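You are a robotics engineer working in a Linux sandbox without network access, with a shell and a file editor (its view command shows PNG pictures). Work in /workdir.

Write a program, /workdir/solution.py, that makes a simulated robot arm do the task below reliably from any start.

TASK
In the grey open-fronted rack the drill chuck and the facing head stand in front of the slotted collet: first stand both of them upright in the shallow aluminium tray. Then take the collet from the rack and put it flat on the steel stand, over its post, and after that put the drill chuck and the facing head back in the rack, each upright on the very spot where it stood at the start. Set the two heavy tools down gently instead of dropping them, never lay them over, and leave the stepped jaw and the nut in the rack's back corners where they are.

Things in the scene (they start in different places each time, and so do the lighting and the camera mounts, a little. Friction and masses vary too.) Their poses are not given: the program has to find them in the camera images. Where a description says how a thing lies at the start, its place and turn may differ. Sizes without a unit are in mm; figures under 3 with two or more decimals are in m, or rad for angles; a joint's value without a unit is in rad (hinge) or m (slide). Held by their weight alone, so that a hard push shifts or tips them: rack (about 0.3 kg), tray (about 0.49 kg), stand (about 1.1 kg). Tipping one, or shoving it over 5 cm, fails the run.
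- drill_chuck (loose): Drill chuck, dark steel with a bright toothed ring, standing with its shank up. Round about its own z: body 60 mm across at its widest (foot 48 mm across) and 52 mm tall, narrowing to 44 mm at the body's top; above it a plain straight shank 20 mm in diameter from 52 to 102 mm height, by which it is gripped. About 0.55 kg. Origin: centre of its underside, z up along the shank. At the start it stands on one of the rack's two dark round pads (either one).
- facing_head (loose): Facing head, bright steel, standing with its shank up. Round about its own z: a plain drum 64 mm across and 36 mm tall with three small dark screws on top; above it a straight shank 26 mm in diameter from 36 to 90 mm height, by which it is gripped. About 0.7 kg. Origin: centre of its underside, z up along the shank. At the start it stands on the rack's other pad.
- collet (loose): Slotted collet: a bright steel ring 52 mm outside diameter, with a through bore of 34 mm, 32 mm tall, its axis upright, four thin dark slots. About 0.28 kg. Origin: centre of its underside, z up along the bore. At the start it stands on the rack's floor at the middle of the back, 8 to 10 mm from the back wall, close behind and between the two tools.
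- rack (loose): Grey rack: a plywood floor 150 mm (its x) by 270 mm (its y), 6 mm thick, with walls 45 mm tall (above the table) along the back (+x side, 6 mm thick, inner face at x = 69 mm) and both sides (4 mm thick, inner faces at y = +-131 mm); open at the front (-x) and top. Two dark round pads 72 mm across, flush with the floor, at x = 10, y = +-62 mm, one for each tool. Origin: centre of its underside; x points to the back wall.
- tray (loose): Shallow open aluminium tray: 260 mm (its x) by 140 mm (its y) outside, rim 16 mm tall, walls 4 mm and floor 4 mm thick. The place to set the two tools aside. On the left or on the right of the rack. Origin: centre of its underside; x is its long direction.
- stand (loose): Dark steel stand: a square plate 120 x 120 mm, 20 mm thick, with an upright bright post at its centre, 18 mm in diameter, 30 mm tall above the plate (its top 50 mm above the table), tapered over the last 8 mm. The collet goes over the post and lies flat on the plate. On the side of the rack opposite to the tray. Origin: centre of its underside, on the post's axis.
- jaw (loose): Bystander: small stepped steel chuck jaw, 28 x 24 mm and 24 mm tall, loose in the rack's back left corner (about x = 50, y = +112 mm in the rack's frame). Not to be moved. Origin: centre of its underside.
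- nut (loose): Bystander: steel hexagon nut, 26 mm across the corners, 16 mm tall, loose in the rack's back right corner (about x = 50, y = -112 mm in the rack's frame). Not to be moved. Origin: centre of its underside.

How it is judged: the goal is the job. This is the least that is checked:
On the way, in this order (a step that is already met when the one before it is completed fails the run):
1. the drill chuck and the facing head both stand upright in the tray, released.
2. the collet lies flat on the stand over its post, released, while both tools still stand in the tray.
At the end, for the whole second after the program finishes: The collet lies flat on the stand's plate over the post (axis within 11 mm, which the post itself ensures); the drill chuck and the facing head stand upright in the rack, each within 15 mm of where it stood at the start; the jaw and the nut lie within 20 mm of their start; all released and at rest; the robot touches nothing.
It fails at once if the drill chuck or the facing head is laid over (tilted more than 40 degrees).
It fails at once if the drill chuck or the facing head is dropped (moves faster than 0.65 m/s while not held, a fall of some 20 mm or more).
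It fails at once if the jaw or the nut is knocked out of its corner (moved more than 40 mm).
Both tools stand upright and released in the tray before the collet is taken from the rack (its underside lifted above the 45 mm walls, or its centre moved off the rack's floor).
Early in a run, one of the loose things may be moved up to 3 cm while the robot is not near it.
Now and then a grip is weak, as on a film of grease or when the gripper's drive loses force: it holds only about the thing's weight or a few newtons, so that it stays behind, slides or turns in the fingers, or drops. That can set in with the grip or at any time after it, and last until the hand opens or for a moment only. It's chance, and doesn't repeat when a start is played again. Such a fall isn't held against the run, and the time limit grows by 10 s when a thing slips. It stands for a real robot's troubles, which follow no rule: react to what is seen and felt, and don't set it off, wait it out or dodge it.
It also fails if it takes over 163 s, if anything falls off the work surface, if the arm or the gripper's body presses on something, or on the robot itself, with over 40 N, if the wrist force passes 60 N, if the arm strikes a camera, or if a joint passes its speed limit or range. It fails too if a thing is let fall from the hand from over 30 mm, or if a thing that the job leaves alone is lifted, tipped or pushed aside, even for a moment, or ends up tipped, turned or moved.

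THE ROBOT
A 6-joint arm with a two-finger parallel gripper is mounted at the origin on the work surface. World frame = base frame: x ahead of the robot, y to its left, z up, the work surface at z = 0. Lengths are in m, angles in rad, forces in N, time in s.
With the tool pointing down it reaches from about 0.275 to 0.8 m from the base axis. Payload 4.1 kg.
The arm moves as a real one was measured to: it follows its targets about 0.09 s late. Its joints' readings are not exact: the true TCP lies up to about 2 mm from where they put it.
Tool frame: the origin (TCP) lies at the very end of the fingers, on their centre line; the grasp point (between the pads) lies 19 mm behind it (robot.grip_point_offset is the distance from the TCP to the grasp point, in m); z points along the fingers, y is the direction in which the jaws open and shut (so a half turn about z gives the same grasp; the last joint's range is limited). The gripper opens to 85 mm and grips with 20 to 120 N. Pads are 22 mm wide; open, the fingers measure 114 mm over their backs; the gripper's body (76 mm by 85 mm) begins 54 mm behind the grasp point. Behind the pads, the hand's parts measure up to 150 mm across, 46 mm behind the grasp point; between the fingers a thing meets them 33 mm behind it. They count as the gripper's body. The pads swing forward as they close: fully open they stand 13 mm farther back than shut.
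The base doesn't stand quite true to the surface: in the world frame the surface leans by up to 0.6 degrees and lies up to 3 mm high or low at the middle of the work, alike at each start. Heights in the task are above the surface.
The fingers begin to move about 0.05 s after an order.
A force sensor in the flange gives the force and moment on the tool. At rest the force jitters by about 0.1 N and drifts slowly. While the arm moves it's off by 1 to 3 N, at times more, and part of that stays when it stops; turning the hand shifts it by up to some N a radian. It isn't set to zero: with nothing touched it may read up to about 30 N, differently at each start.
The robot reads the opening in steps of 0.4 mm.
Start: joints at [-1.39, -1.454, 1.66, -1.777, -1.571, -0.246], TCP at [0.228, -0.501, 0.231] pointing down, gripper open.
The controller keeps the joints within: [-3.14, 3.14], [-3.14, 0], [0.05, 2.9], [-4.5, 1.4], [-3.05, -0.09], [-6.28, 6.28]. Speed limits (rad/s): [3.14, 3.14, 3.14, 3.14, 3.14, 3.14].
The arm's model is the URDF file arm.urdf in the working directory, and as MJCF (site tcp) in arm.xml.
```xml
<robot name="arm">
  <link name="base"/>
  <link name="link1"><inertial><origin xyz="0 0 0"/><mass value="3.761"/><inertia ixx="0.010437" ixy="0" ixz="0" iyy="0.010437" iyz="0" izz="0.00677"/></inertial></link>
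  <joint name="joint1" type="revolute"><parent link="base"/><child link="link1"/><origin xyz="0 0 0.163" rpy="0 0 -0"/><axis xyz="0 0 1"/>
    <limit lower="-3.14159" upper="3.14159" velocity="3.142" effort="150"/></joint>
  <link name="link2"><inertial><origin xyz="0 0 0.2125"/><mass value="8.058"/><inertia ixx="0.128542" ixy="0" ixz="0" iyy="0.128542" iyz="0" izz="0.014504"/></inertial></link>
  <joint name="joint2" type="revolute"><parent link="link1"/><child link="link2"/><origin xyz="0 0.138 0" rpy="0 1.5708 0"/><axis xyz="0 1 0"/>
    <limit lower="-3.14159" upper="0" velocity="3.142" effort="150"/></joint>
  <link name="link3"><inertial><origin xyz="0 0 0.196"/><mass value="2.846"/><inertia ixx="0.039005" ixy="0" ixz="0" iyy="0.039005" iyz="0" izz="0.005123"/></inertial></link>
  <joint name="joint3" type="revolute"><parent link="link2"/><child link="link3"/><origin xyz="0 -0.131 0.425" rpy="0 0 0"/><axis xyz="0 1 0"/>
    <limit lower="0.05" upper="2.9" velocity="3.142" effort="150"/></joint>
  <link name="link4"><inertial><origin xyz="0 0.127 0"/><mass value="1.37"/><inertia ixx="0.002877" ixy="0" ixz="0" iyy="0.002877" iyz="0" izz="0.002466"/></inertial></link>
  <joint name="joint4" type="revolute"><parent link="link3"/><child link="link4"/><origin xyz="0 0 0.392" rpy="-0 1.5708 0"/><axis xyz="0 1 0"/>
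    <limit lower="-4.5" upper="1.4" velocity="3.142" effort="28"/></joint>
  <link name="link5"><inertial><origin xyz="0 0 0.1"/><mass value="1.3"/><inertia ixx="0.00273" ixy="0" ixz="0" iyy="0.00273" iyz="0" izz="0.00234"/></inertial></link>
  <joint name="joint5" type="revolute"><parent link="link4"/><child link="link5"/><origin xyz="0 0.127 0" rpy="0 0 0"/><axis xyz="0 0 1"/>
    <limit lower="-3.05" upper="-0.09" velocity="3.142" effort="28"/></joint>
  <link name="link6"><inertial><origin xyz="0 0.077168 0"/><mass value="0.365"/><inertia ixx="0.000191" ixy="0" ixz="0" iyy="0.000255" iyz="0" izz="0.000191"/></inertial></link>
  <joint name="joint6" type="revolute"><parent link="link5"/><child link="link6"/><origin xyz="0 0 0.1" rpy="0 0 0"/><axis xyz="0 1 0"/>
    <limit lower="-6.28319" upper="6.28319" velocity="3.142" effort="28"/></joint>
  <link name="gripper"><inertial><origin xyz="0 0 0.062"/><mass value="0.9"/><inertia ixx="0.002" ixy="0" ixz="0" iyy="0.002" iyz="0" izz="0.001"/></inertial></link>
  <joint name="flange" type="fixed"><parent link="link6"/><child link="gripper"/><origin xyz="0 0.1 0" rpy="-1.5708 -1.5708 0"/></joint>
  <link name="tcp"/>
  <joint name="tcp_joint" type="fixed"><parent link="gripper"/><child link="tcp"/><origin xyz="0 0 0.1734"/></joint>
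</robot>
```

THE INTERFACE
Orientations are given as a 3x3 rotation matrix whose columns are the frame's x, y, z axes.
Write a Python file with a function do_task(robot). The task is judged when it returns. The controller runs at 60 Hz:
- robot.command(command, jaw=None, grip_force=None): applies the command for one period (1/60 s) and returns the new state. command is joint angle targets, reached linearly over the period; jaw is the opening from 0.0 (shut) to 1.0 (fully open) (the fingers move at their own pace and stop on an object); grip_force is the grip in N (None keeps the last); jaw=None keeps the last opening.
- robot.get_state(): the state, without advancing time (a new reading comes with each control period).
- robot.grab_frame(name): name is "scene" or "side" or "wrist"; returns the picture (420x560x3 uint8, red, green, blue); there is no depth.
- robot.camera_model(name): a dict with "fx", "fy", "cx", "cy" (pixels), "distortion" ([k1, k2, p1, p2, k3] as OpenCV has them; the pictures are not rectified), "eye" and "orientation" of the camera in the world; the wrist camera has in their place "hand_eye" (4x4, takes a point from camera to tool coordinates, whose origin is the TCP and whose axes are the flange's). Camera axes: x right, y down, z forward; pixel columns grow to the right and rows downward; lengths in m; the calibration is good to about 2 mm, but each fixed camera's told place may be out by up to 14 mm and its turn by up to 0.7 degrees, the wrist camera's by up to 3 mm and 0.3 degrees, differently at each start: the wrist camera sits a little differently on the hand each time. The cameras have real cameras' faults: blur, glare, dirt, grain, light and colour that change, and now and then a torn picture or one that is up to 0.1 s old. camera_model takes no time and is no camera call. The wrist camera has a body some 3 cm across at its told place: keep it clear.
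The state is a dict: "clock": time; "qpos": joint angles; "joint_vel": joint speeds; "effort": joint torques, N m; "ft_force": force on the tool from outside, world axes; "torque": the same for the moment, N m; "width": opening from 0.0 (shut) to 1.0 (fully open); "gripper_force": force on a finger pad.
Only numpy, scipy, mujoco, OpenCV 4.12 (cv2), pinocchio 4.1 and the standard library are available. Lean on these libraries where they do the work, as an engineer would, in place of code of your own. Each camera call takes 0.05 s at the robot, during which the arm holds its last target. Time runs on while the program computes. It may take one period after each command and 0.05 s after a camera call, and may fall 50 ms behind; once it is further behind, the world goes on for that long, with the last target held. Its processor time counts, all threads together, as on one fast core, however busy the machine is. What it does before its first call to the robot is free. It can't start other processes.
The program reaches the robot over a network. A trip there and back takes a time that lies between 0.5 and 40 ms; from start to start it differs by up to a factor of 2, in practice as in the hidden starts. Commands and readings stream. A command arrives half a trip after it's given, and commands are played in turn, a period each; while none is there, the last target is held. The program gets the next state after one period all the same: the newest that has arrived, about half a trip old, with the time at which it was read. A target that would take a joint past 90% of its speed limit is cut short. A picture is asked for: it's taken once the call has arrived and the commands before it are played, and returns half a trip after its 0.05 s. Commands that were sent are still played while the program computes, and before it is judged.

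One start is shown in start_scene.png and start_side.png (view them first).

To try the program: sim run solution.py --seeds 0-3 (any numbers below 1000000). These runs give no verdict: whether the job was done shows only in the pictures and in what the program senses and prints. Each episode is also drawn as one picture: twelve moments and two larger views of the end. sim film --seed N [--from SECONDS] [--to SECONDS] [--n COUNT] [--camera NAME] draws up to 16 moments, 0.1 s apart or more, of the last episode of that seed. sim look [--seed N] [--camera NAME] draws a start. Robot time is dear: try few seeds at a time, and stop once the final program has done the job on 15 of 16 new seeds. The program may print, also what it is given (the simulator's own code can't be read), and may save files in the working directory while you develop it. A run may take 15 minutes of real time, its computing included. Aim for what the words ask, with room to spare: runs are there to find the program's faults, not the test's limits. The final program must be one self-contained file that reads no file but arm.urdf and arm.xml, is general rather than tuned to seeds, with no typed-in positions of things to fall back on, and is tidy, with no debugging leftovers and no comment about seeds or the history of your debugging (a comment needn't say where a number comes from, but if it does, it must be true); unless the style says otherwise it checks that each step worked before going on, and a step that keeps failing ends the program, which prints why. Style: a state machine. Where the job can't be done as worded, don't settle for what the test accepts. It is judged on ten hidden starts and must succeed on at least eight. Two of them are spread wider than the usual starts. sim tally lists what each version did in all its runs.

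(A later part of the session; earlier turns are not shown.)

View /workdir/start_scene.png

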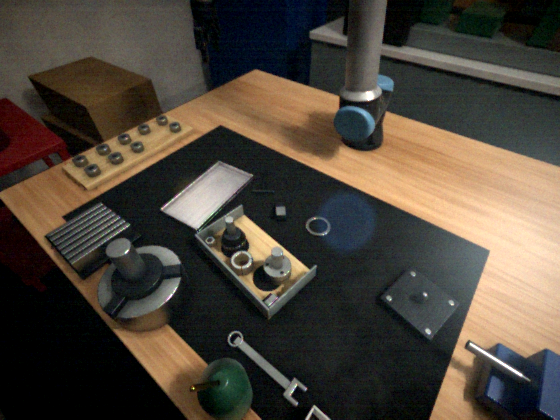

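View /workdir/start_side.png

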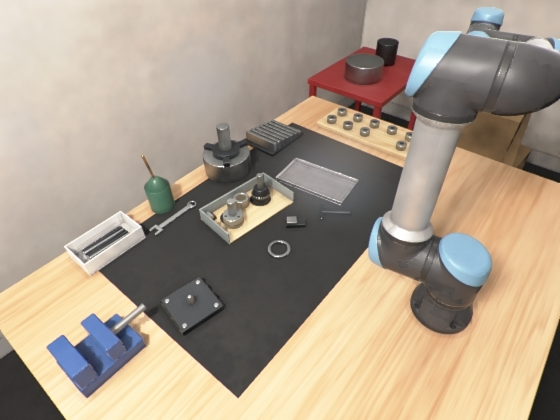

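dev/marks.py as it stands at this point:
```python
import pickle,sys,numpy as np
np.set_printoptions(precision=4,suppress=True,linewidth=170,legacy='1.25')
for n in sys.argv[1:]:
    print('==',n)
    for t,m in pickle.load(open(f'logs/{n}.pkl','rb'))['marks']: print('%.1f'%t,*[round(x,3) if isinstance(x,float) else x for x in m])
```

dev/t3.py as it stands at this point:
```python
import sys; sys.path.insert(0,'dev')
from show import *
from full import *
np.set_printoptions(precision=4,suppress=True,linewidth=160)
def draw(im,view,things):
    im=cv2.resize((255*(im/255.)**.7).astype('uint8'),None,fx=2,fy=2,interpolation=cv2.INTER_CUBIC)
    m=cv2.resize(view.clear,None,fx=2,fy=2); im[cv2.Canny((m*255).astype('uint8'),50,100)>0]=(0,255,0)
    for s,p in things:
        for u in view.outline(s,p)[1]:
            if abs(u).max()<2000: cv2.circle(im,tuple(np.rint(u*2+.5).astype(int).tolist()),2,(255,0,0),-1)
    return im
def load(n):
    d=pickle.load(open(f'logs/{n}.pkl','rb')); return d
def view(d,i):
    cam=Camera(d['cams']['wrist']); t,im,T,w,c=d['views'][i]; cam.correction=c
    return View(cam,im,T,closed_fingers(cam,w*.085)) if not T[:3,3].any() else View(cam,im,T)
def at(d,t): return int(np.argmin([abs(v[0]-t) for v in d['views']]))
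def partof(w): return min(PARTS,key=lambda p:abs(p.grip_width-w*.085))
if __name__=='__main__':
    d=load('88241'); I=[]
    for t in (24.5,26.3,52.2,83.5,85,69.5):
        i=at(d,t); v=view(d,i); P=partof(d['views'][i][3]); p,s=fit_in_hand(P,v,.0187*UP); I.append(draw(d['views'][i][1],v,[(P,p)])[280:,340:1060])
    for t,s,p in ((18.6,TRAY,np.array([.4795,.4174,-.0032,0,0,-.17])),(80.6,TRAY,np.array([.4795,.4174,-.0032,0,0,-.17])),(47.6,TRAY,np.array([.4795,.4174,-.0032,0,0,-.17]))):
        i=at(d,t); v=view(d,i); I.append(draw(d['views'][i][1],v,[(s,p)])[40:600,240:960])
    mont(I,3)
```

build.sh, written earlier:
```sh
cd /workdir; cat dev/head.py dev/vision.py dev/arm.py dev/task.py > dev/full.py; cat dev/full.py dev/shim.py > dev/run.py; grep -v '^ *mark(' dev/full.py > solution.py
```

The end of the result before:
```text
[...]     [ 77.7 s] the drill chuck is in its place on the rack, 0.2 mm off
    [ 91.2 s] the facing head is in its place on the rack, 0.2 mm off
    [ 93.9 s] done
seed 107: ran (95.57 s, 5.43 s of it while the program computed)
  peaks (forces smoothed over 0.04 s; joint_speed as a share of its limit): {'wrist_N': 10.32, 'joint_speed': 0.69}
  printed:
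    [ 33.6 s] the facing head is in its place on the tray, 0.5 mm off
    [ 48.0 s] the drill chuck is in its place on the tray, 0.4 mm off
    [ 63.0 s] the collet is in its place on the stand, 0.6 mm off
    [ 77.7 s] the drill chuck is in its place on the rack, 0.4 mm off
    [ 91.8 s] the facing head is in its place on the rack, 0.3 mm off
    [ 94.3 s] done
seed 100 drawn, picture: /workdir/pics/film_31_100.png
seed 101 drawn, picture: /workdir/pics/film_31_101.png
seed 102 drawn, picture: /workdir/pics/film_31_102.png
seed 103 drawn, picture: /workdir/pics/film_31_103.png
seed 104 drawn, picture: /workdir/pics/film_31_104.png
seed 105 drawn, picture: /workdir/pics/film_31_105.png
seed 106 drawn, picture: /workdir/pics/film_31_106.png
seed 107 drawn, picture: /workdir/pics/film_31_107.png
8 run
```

```bash
cd /workdir; sed -i '/rows, columns = self.X.shape/d' dev/vision.py; cp solution.py dev/prev.py; sh dev/build.sh; diff dev/prev.py solution.py; sim run solution.py --seeds 108-115 | grep -v "printed\|drawn"; python3 - <<'E'
import cv2,glob,numpy as np
for k,seeds in enumerate((range(100,108),range(108,116))):
    I=[]
    for s in seeds:
        im=cv2.imread(sorted(glob.glob(f'pics/film_*_{s}.png'))[-1])
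        up=lambda x:cv2.resize(x,(450,330),interpolation=cv2.INTER_CUBIC)
        t=np.hstack([up(im[55:210,50:260]),up(im[505:660,950:1160]),up(im[790:1090,700:1110])]); cv2.putText(t,str(s),(5,25),0,.9,(0,0,255),2); I.append(t)
    cv2.imwrite(f'dev/e{k}.png',np.vstack([np.hstack(I[i:i+2]) for i in range(0,8,2)]))
E
sim tally solution.py
```

View /workdir/dev/e0.png

View /workdir/dev/e1.png

```text
435d434
<         rows, columns = self.X.shape
seed 108: ran (95.62 s, 5.78 s of it while the program computed)
  peaks (forces smoothed over 0.04 s; joint_speed as a share of its limit): {'wrist_N': 10.82, 'joint_speed': 0.69}
    [ 33.5 s] the facing head is in its place on the tray, 0.5 mm off
    [ 47.3 s] the drill chuck is in its place on the tray, 0.1 mm off
    [ 63.6 s] the collet is in its place on the stand, 0.6 mm off
    [ 78.0 s] the drill chuck is in its place on the rack, 0.2 mm off
    [ 91.5 s] the facing head is in its place on the rack, 0.1 mm off
    [ 94.3 s] done
seed 109: ran (93.16 s, 5.36 s of it while the program computed)
  peaks (forces smoothed over 0.04 s; joint_speed as a share of its limit): {'wrist_N': 8.64, 'joint_speed': 0.68}
    [ 32.0 s] the drill chuck is in its place on the tray, 0.5 mm off
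    [ 45.8 s] the facing head is in its place on the tray, 0.4 mm off
    [ 61.4 s] the collet is in its place on the stand, 1.2 mm off
    [ 76.2 s] the facing head is in its place on the rack, 0.8 mm off
    [ 89.2 s] the drill chuck is in its place on the rack, 0.8 mm off
    [ 91.8 s] done
seed 110: ran (92.73 s, 5.76 s of it while the program computed)
  peaks (forces smoothed over 0.04 s; joint_speed as a share of its limit): {'wrist_N': 10.21, 'joint_speed': 0.68}
    [ 31.8 s] the facing head is in its place on the tray, 0.5 mm off
    [ 45.2 s] the drill chuck is in its place on the tray, 0.7 mm off
    [ 61.4 s] the collet is in its place on the stand, 0.5 mm off
    [ 75.9 s] the drill chuck is in its place on the rack, 0.2 mm off
    [ 88.5 s] the facing head is in its place on the rack, 0.5 mm off
    [ 91.4 s] done
seed 111: ran (90.52 s, 5.54 s of it while the program computed)
  peaks (forces smoothed over 0.04 s; joint_speed as a share of its limit): {'wrist_N': 12.52, 'joint_speed': 0.68}
    [ 31.8 s] the drill chuck is in its place on the tray, 0.7 mm off
    [ 45.1 s] the facing head is in its place on the tray, 0.9 mm off
    [ 60.0 s] the collet is in its place on the stand, 0.1 mm off
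    [ 74.1 s] the facing head is in its place on the rack, 0.2 mm off
    [ 86.7 s] the drill chuck is in its place on the rack, 0.3 mm off
    [ 89.2 s] done
seed 112: ran (96.57 s, 5.17 s of it while the program computed)
  peaks (forces smoothed over 0.04 s; joint_speed as a share of its limit): {'wrist_N': 8.93, 'joint_speed': 0.68}
    [ 32.9 s] the drill chuck is in its place on the tray, 0.7 mm off
    [ 47.3 s] the facing head is in its place on the tray, 0.3 mm off
    [ 63.5 s] the collet is in its place on the stand, 0.7 mm off
    [ 78.9 s] the facing head is in its place on the rack, 0.5 mm off
    [ 92.5 s] the drill chuck is in its place on the rack, 0.5 mm off
    [ 95.3 s] done
seed 113: ran (93.66 s, 5.39 s of it while the program computed)
  peaks (forces smoothed over 0.04 s; joint_speed as a share of its limit): {'wrist_N': 9.29, 'joint_speed': 0.68}
    [ 32.3 s] the drill chuck is in its place on the tray, 0.6 mm off
    [ 46.4 s] the facing head is in its place on the tray, 0.2 mm off
    [ 62.0 s] the collet is in its place on the stand, 0.7 mm off
    [ 76.8 s] the facing head is in its place on the rack, 0.8 mm off
    [ 89.7 s] the drill chuck is in its place on the rack, 0.5 mm off
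    [ 92.3 s] done
seed 114: ran (92.81 s, 5.42 s of it while the program computed)
  peaks (forces smoothed over 0.04 s; joint_speed as a share of its limit): {'wrist_N': 11.51, 'joint_speed': 0.68}
    [ 32.1 s] the drill chuck is in its place on the tray, 0.3 mm off
    [ 46.1 s] the facing head is in its place on the tray, 0.2 mm off
    [ 61.1 s] the collet is in its place on the stand, 0.4 mm off
    [ 75.8 s] the facing head is in its place on the rack, 0.5 mm off
    [ 88.9 s] the drill chuck is in its place on the rack, 0.2 mm off
    [ 91.5 s] done
seed 115: ran (95.03 s, 5.42 s of it while the program computed)
  peaks (forces smoothed over 0.04 s; joint_speed as a share of its limit): {'wrist_N': 9.44, 'joint_speed': 0.68}
    [ 33.3 s] the drill chuck is in its place on the tray, 0.2 mm off
    [ 47.1 s] the facing head is in its place on the tray, 0.8 mm off
    [ 63.0 s] the collet is in its place on the stand, 0.6 mm off
    [ 77.6 s] the facing head is in its place on the rack, 0.5 mm off
    [ 91.0 s] the drill chuck is in its place on the rack, 0.1 mm off
    [ 93.7 s] done
8 run
versions 1-2: 3 runs
version 3, dev/run.py: 2 runs, on seeds 2-3; peak wrist force 28 N, highest fall 0 mm, largest shift of a thing to be left alone 2 mm
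version 4, dev/run.py: 2 runs, on seeds 4-5; peak wrist force 13 N, highest fall 0 mm, largest shift of a thing to be left alone 357 mm
version 5, dev/run.py: 4 runs, on seeds 5-8; peak wrist force 16 N, highest fall 22 mm, largest shift of a thing to be left alone 1 mm
version 6, dev/runi.py: 1 runs, on seeds 9; peak wrist force 14 N, highest fall 33 mm, largest shift of a thing to be left alone 426 mm
version 7, dev/runi.py: 1 runs, on seeds 9; peak wrist force 14 N, highest fall 37 mm, largest shift of a thing to be left alone 4 mm
version 8, dev/run.py: 6 runs, on seeds 10-15; peak wrist force 10 N, highest fall 0 mm, largest shift of a thing to be left alone 1 mm
version 9, dev/runi.py: 1 runs, on seeds 16; peak wrist force 10 N, highest fall 44 mm, largest shift of a thing to be left alone 446 mm
version 10, dev/runi.py: 1 runs, on seeds 17; peak wrist force 10 N, highest fall 0 mm, largest shift of a thing to be left alone 1 mm
version 11, dev/runi.py: 1 runs, on seeds 18; peak wrist force 10 N, highest fall 0 mm, largest shift of a thing to be left alone 1 mm
version 12, dev/runi.py: 1 runs, on seeds 18; peak wrist force 18 N, highest fall 33 mm, largest shift of a thing to be left alone 318 mm
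version 13, solution.py: 8 runs, on seeds 100-107; peak wrist force 16 N, highest fall 0 mm, largest shift of a thing to be left alone 2 mm
version 14, solution.py as it stands: 8 runs, on seeds 108-115; peak wrist force 12 N, highest fall 0 mm, largest shift of a thing to be left alone 16 mm
```

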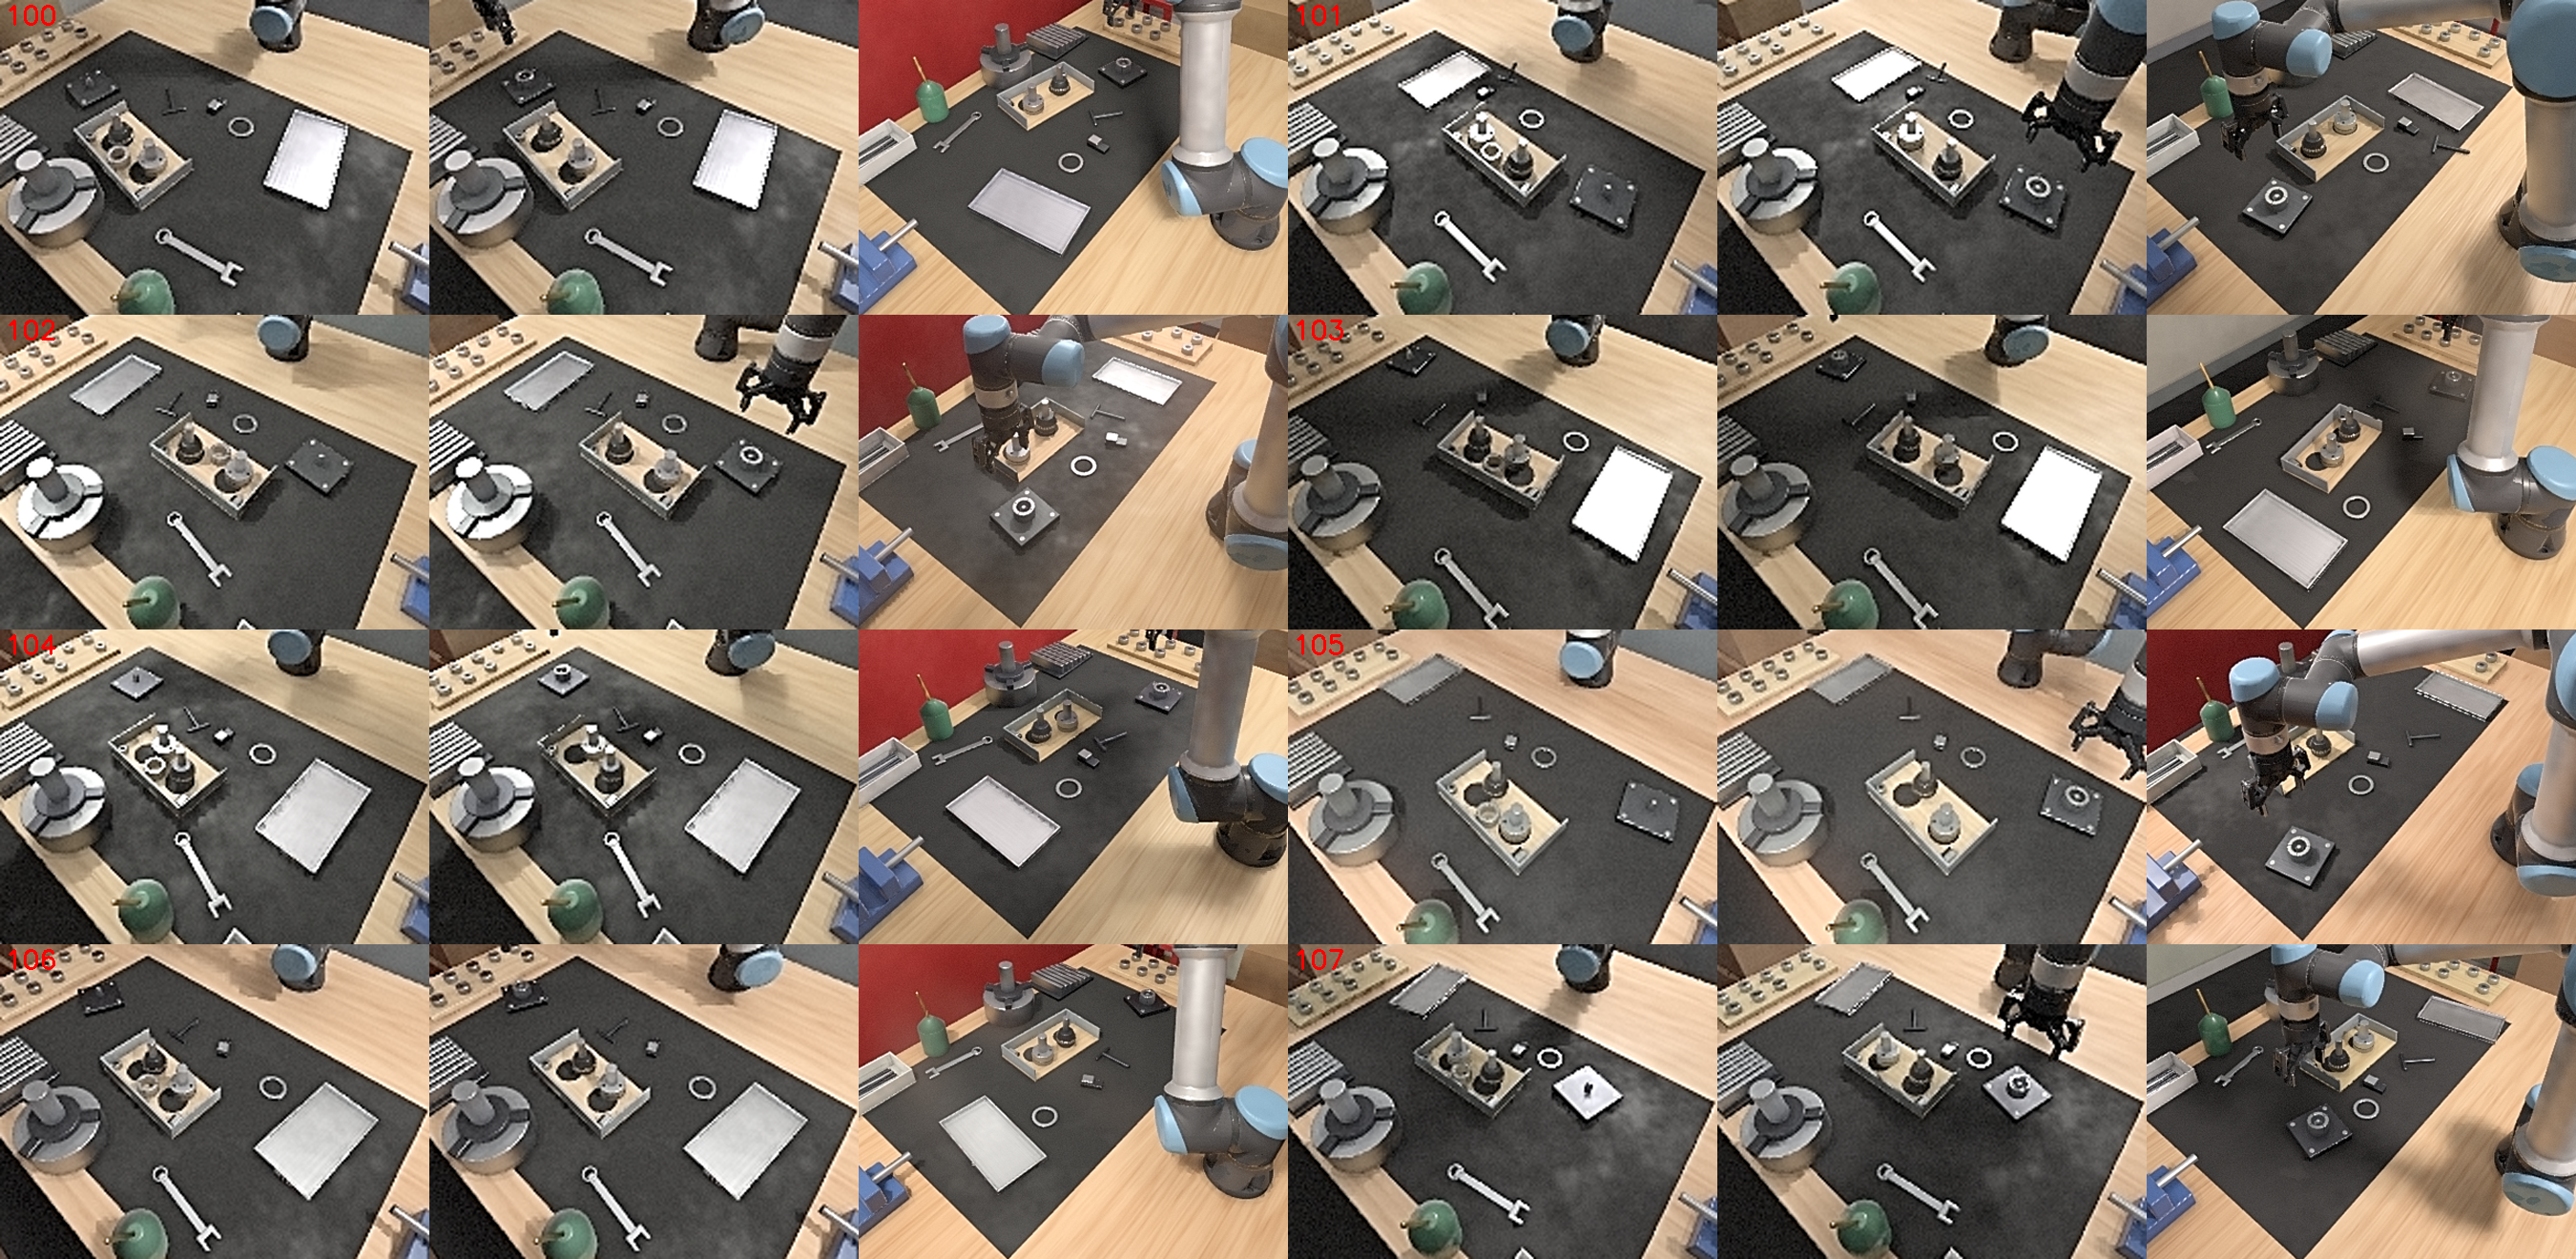

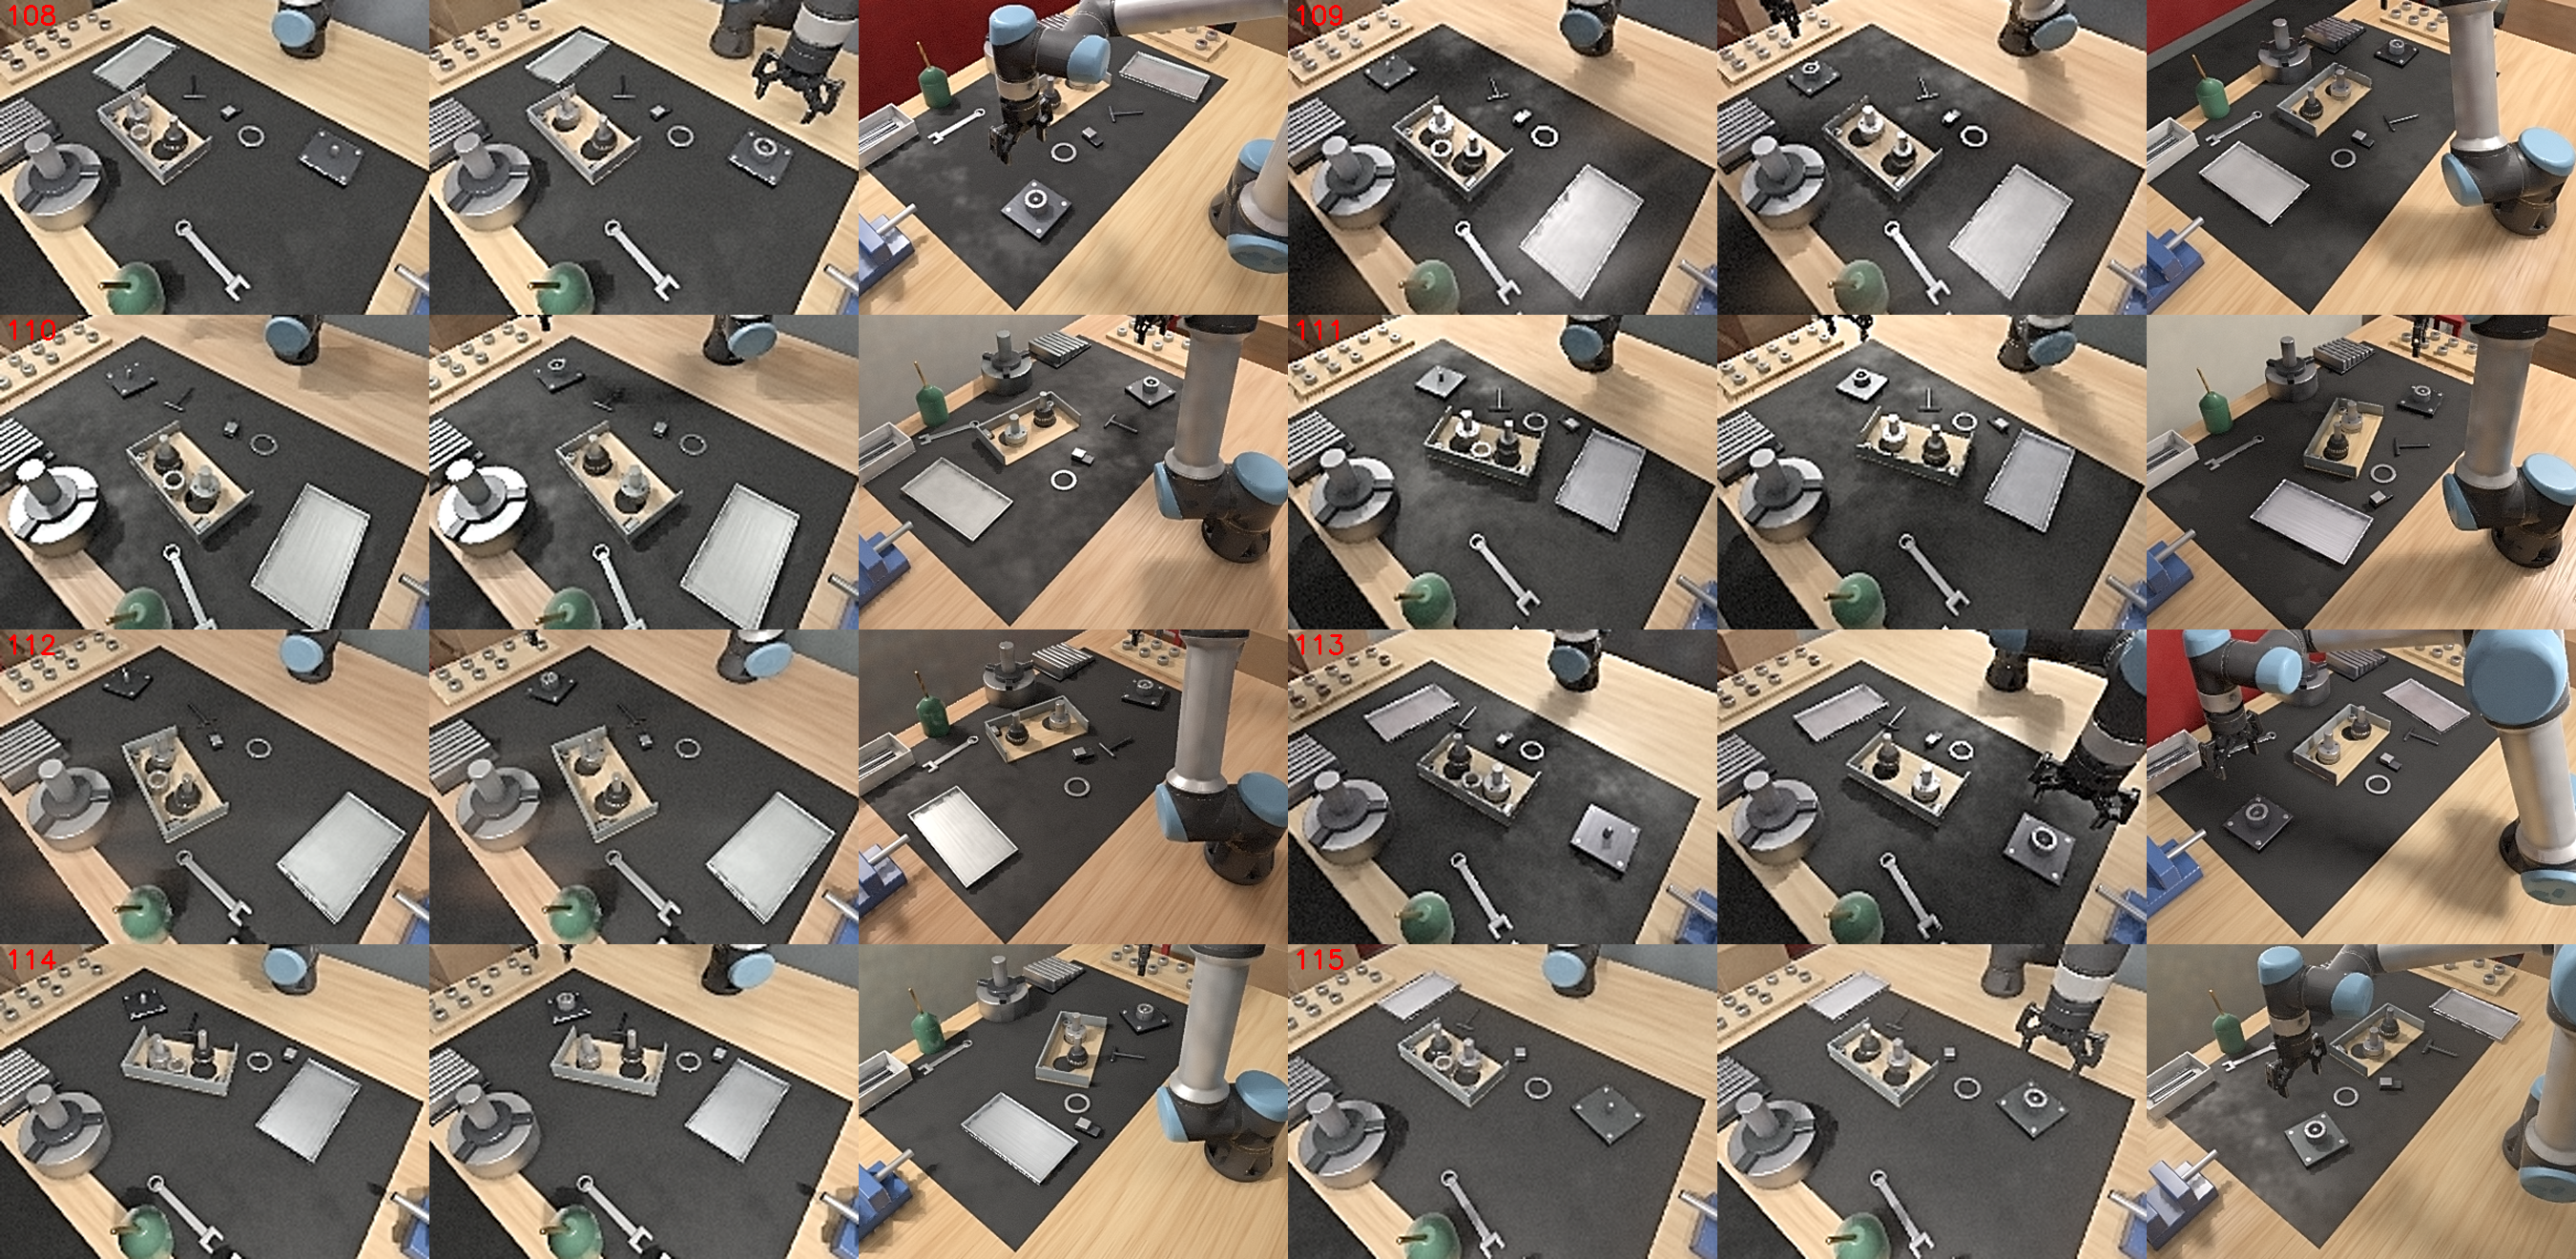

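```bash
cd /workdir; python3 - <<'E'
import cv2,glob,numpy as np
I=[]
for s in range(108,116):
    im=cv2.imread(sorted(glob.glob(f'pics/film_*_{s}.png'))[-1],0).astype('f')
    a,b=im[55:210,50:260],im[505:660,950:1160]
    t=cv2.resize(np.dstack([b,b,a]),None,fx=3.5,fy=3.5,interpolation=cv2.INTER_CUBIC).clip(0,255).astype('uint8'); cv2.putText(t,str(s),(5,25),0,.9,(0,255,255),2); I.append(t)
I.append(0*t)
cv2.imwrite('dev/m.png',np.vstack([np.hstack(I[i:i+3]) for i in range(0,9,3)]))
E
```

View /workdir/dev/m.png

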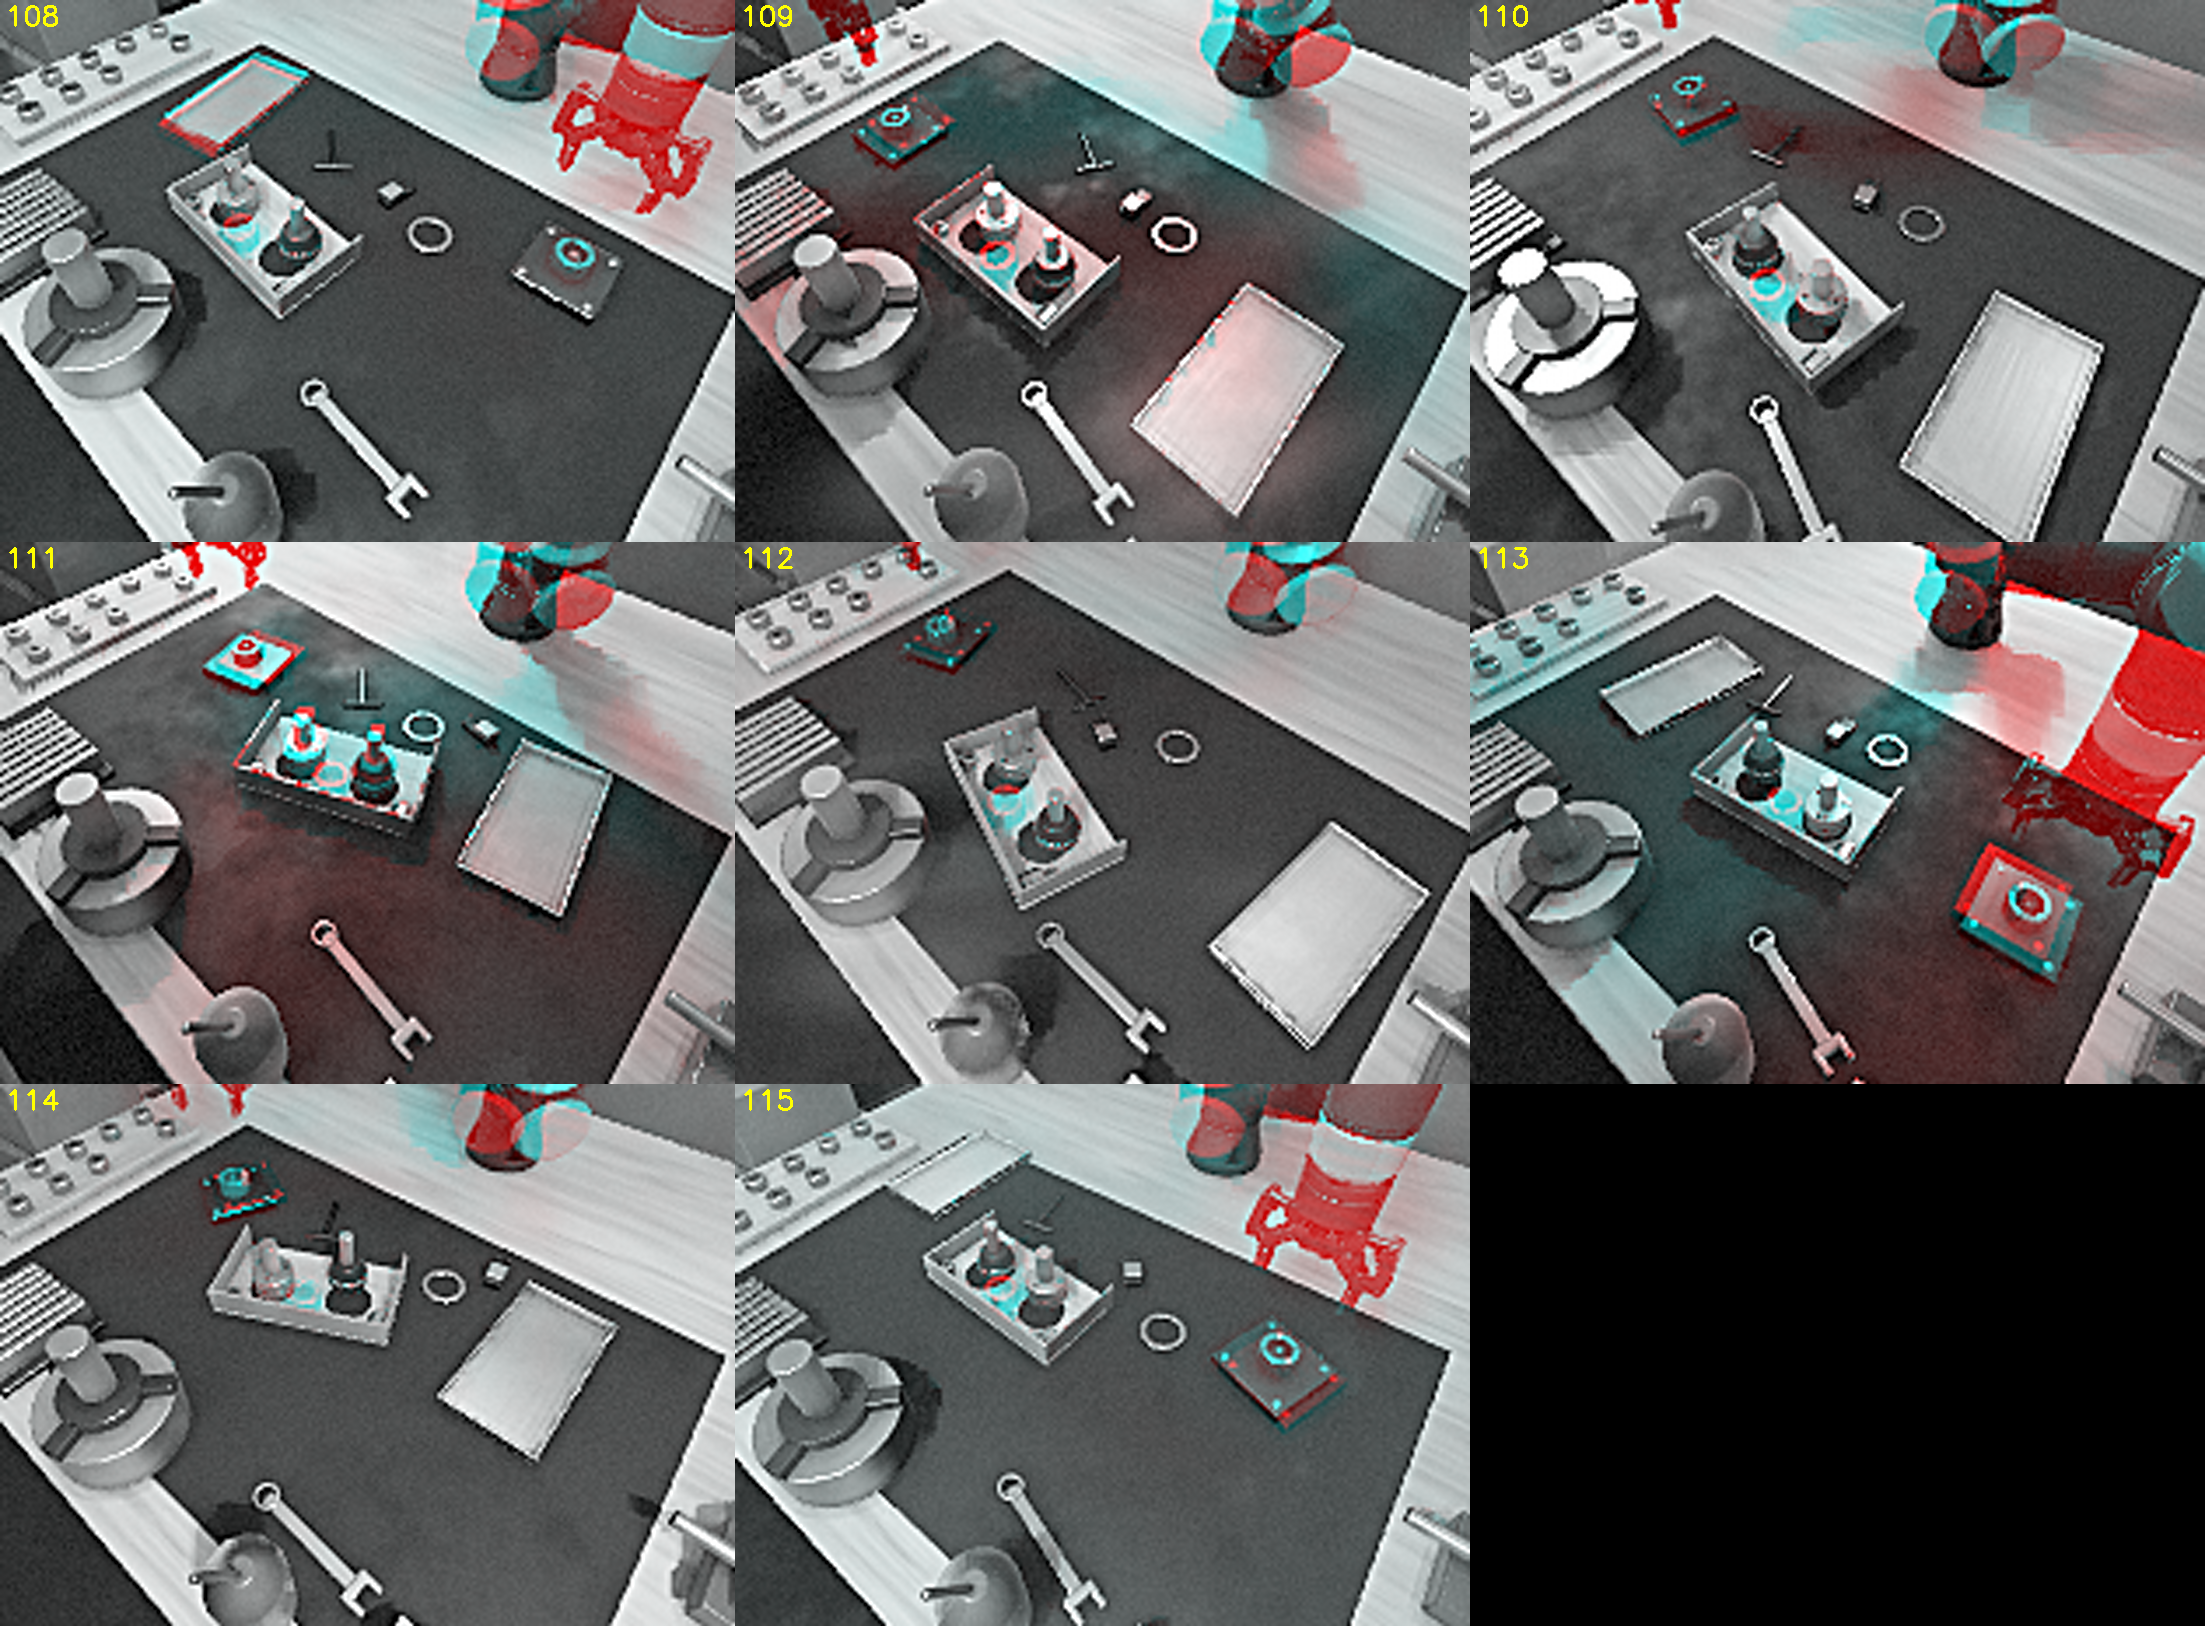

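```bash
cd /workdir; sh dev/build.sh; (cat dev/run.py; cat <<'E'
def _stop(self): raise Failure("probe ends")
_g=Job.grasp
Job.grasp=lambda self: _stop(self) if self.part is COLLET else _g(self)
E
) > dev/runi.py; sim run dev/runi.py --seeds 111 > o.txt; n=$(grep LOG o.txt | awk '{print $2}'); echo $n; python3 dev/marks.py $n | grep "survey\|inspect\|plan\|rack\|target\|locate"; cat > dev/t7.py <<'E'
from t3 import *
d=load(sys.argv[1]); V=[view(d,i) for i in (4,5,6)]
for v in V: v.camera=V[0].camera
V[0].camera.correction=d['views'][-1][4]
g=[m for t,m in d['marks'] if m[0]=='survey'][0][1][0][0]
R,s=fit_near(RACK,g,V); v=view(d,len(d['views'])-1); R2,s2=fit_near(RACK,R,[v]); print(R,s,R2,s2,support(RACK,R,[v]))
mont([draw(d['views'][5][1],V[1],[(RACK,R)]),draw(d['views'][-1][1],v,[(RACK,R2)])],2)
E
python3 dev/t7.py $n
```

View /workdir/dev/m.png

```text
47314
7.6 survey ((array([0.5394, 0.0065, 0.001 , 0.0007, 0.0004, 0.3879]), 0.6306196019947126), (array([ 0.4153,  0.2773,  0.0011,  0.0009, -0.0016,  0.1974]), 0.6412529149650035), (array([ 0.4681, -0.2856, -0.0017,  0.0001, -0.0003,  0.224 ]), 0.6643939571612459))
16.1 inspect 0.703 [0.5646057745484582, 0.5338161030763346, 0.5424425627585812]
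16.1 plan [('drill chuck', (-0.056, 0.0)), ('facing head', (0.056, 0.0)), ('collet', (0.0, 0.0)), ('facing head', array([-0.0162, -0.0555])), ('drill chuck', array([-0.011 ,  0.0564]))] [0.0336 0.0029] [-0.0009 -0.0011  0.     -0.0002  0.0001  0.0003]
19.2 target tray [ 0.0038  0.0001  0.0005  0.      0.0004 -0.002 ] 0.723
20.8 locate drill chuck [0.0005 0.001  0.0004] 0.608
31.8 locate drill chuck [-0.0002 -0.0007  0.0002] 0.508
33.5 locate facing head [-0.0004 -0.0003  0.0001] 0.582
45.1 locate facing head [ 0.     -0.0009 -0.    ] 0.451
47.6 target stand [-0.0005  0.0004 -0.0002  0.0004 -0.0001  0.    ] 0.787
49.3 locate collet [ 0.0009  0.     -0.0001] 0.558
49.3 rack [ 0.0142  0.0057 -0.0003  0.0003  0.0001 -0.0007] 0.585
[ 0.5387  0.0056  0.0012  0.0004 -0.0008  0.3913] 0.7753855663526823 [ 0.5529  0.0113  0.001   0.0009 -0.0007  0.3905] 0.5852256537947103 0.623433989268002
```

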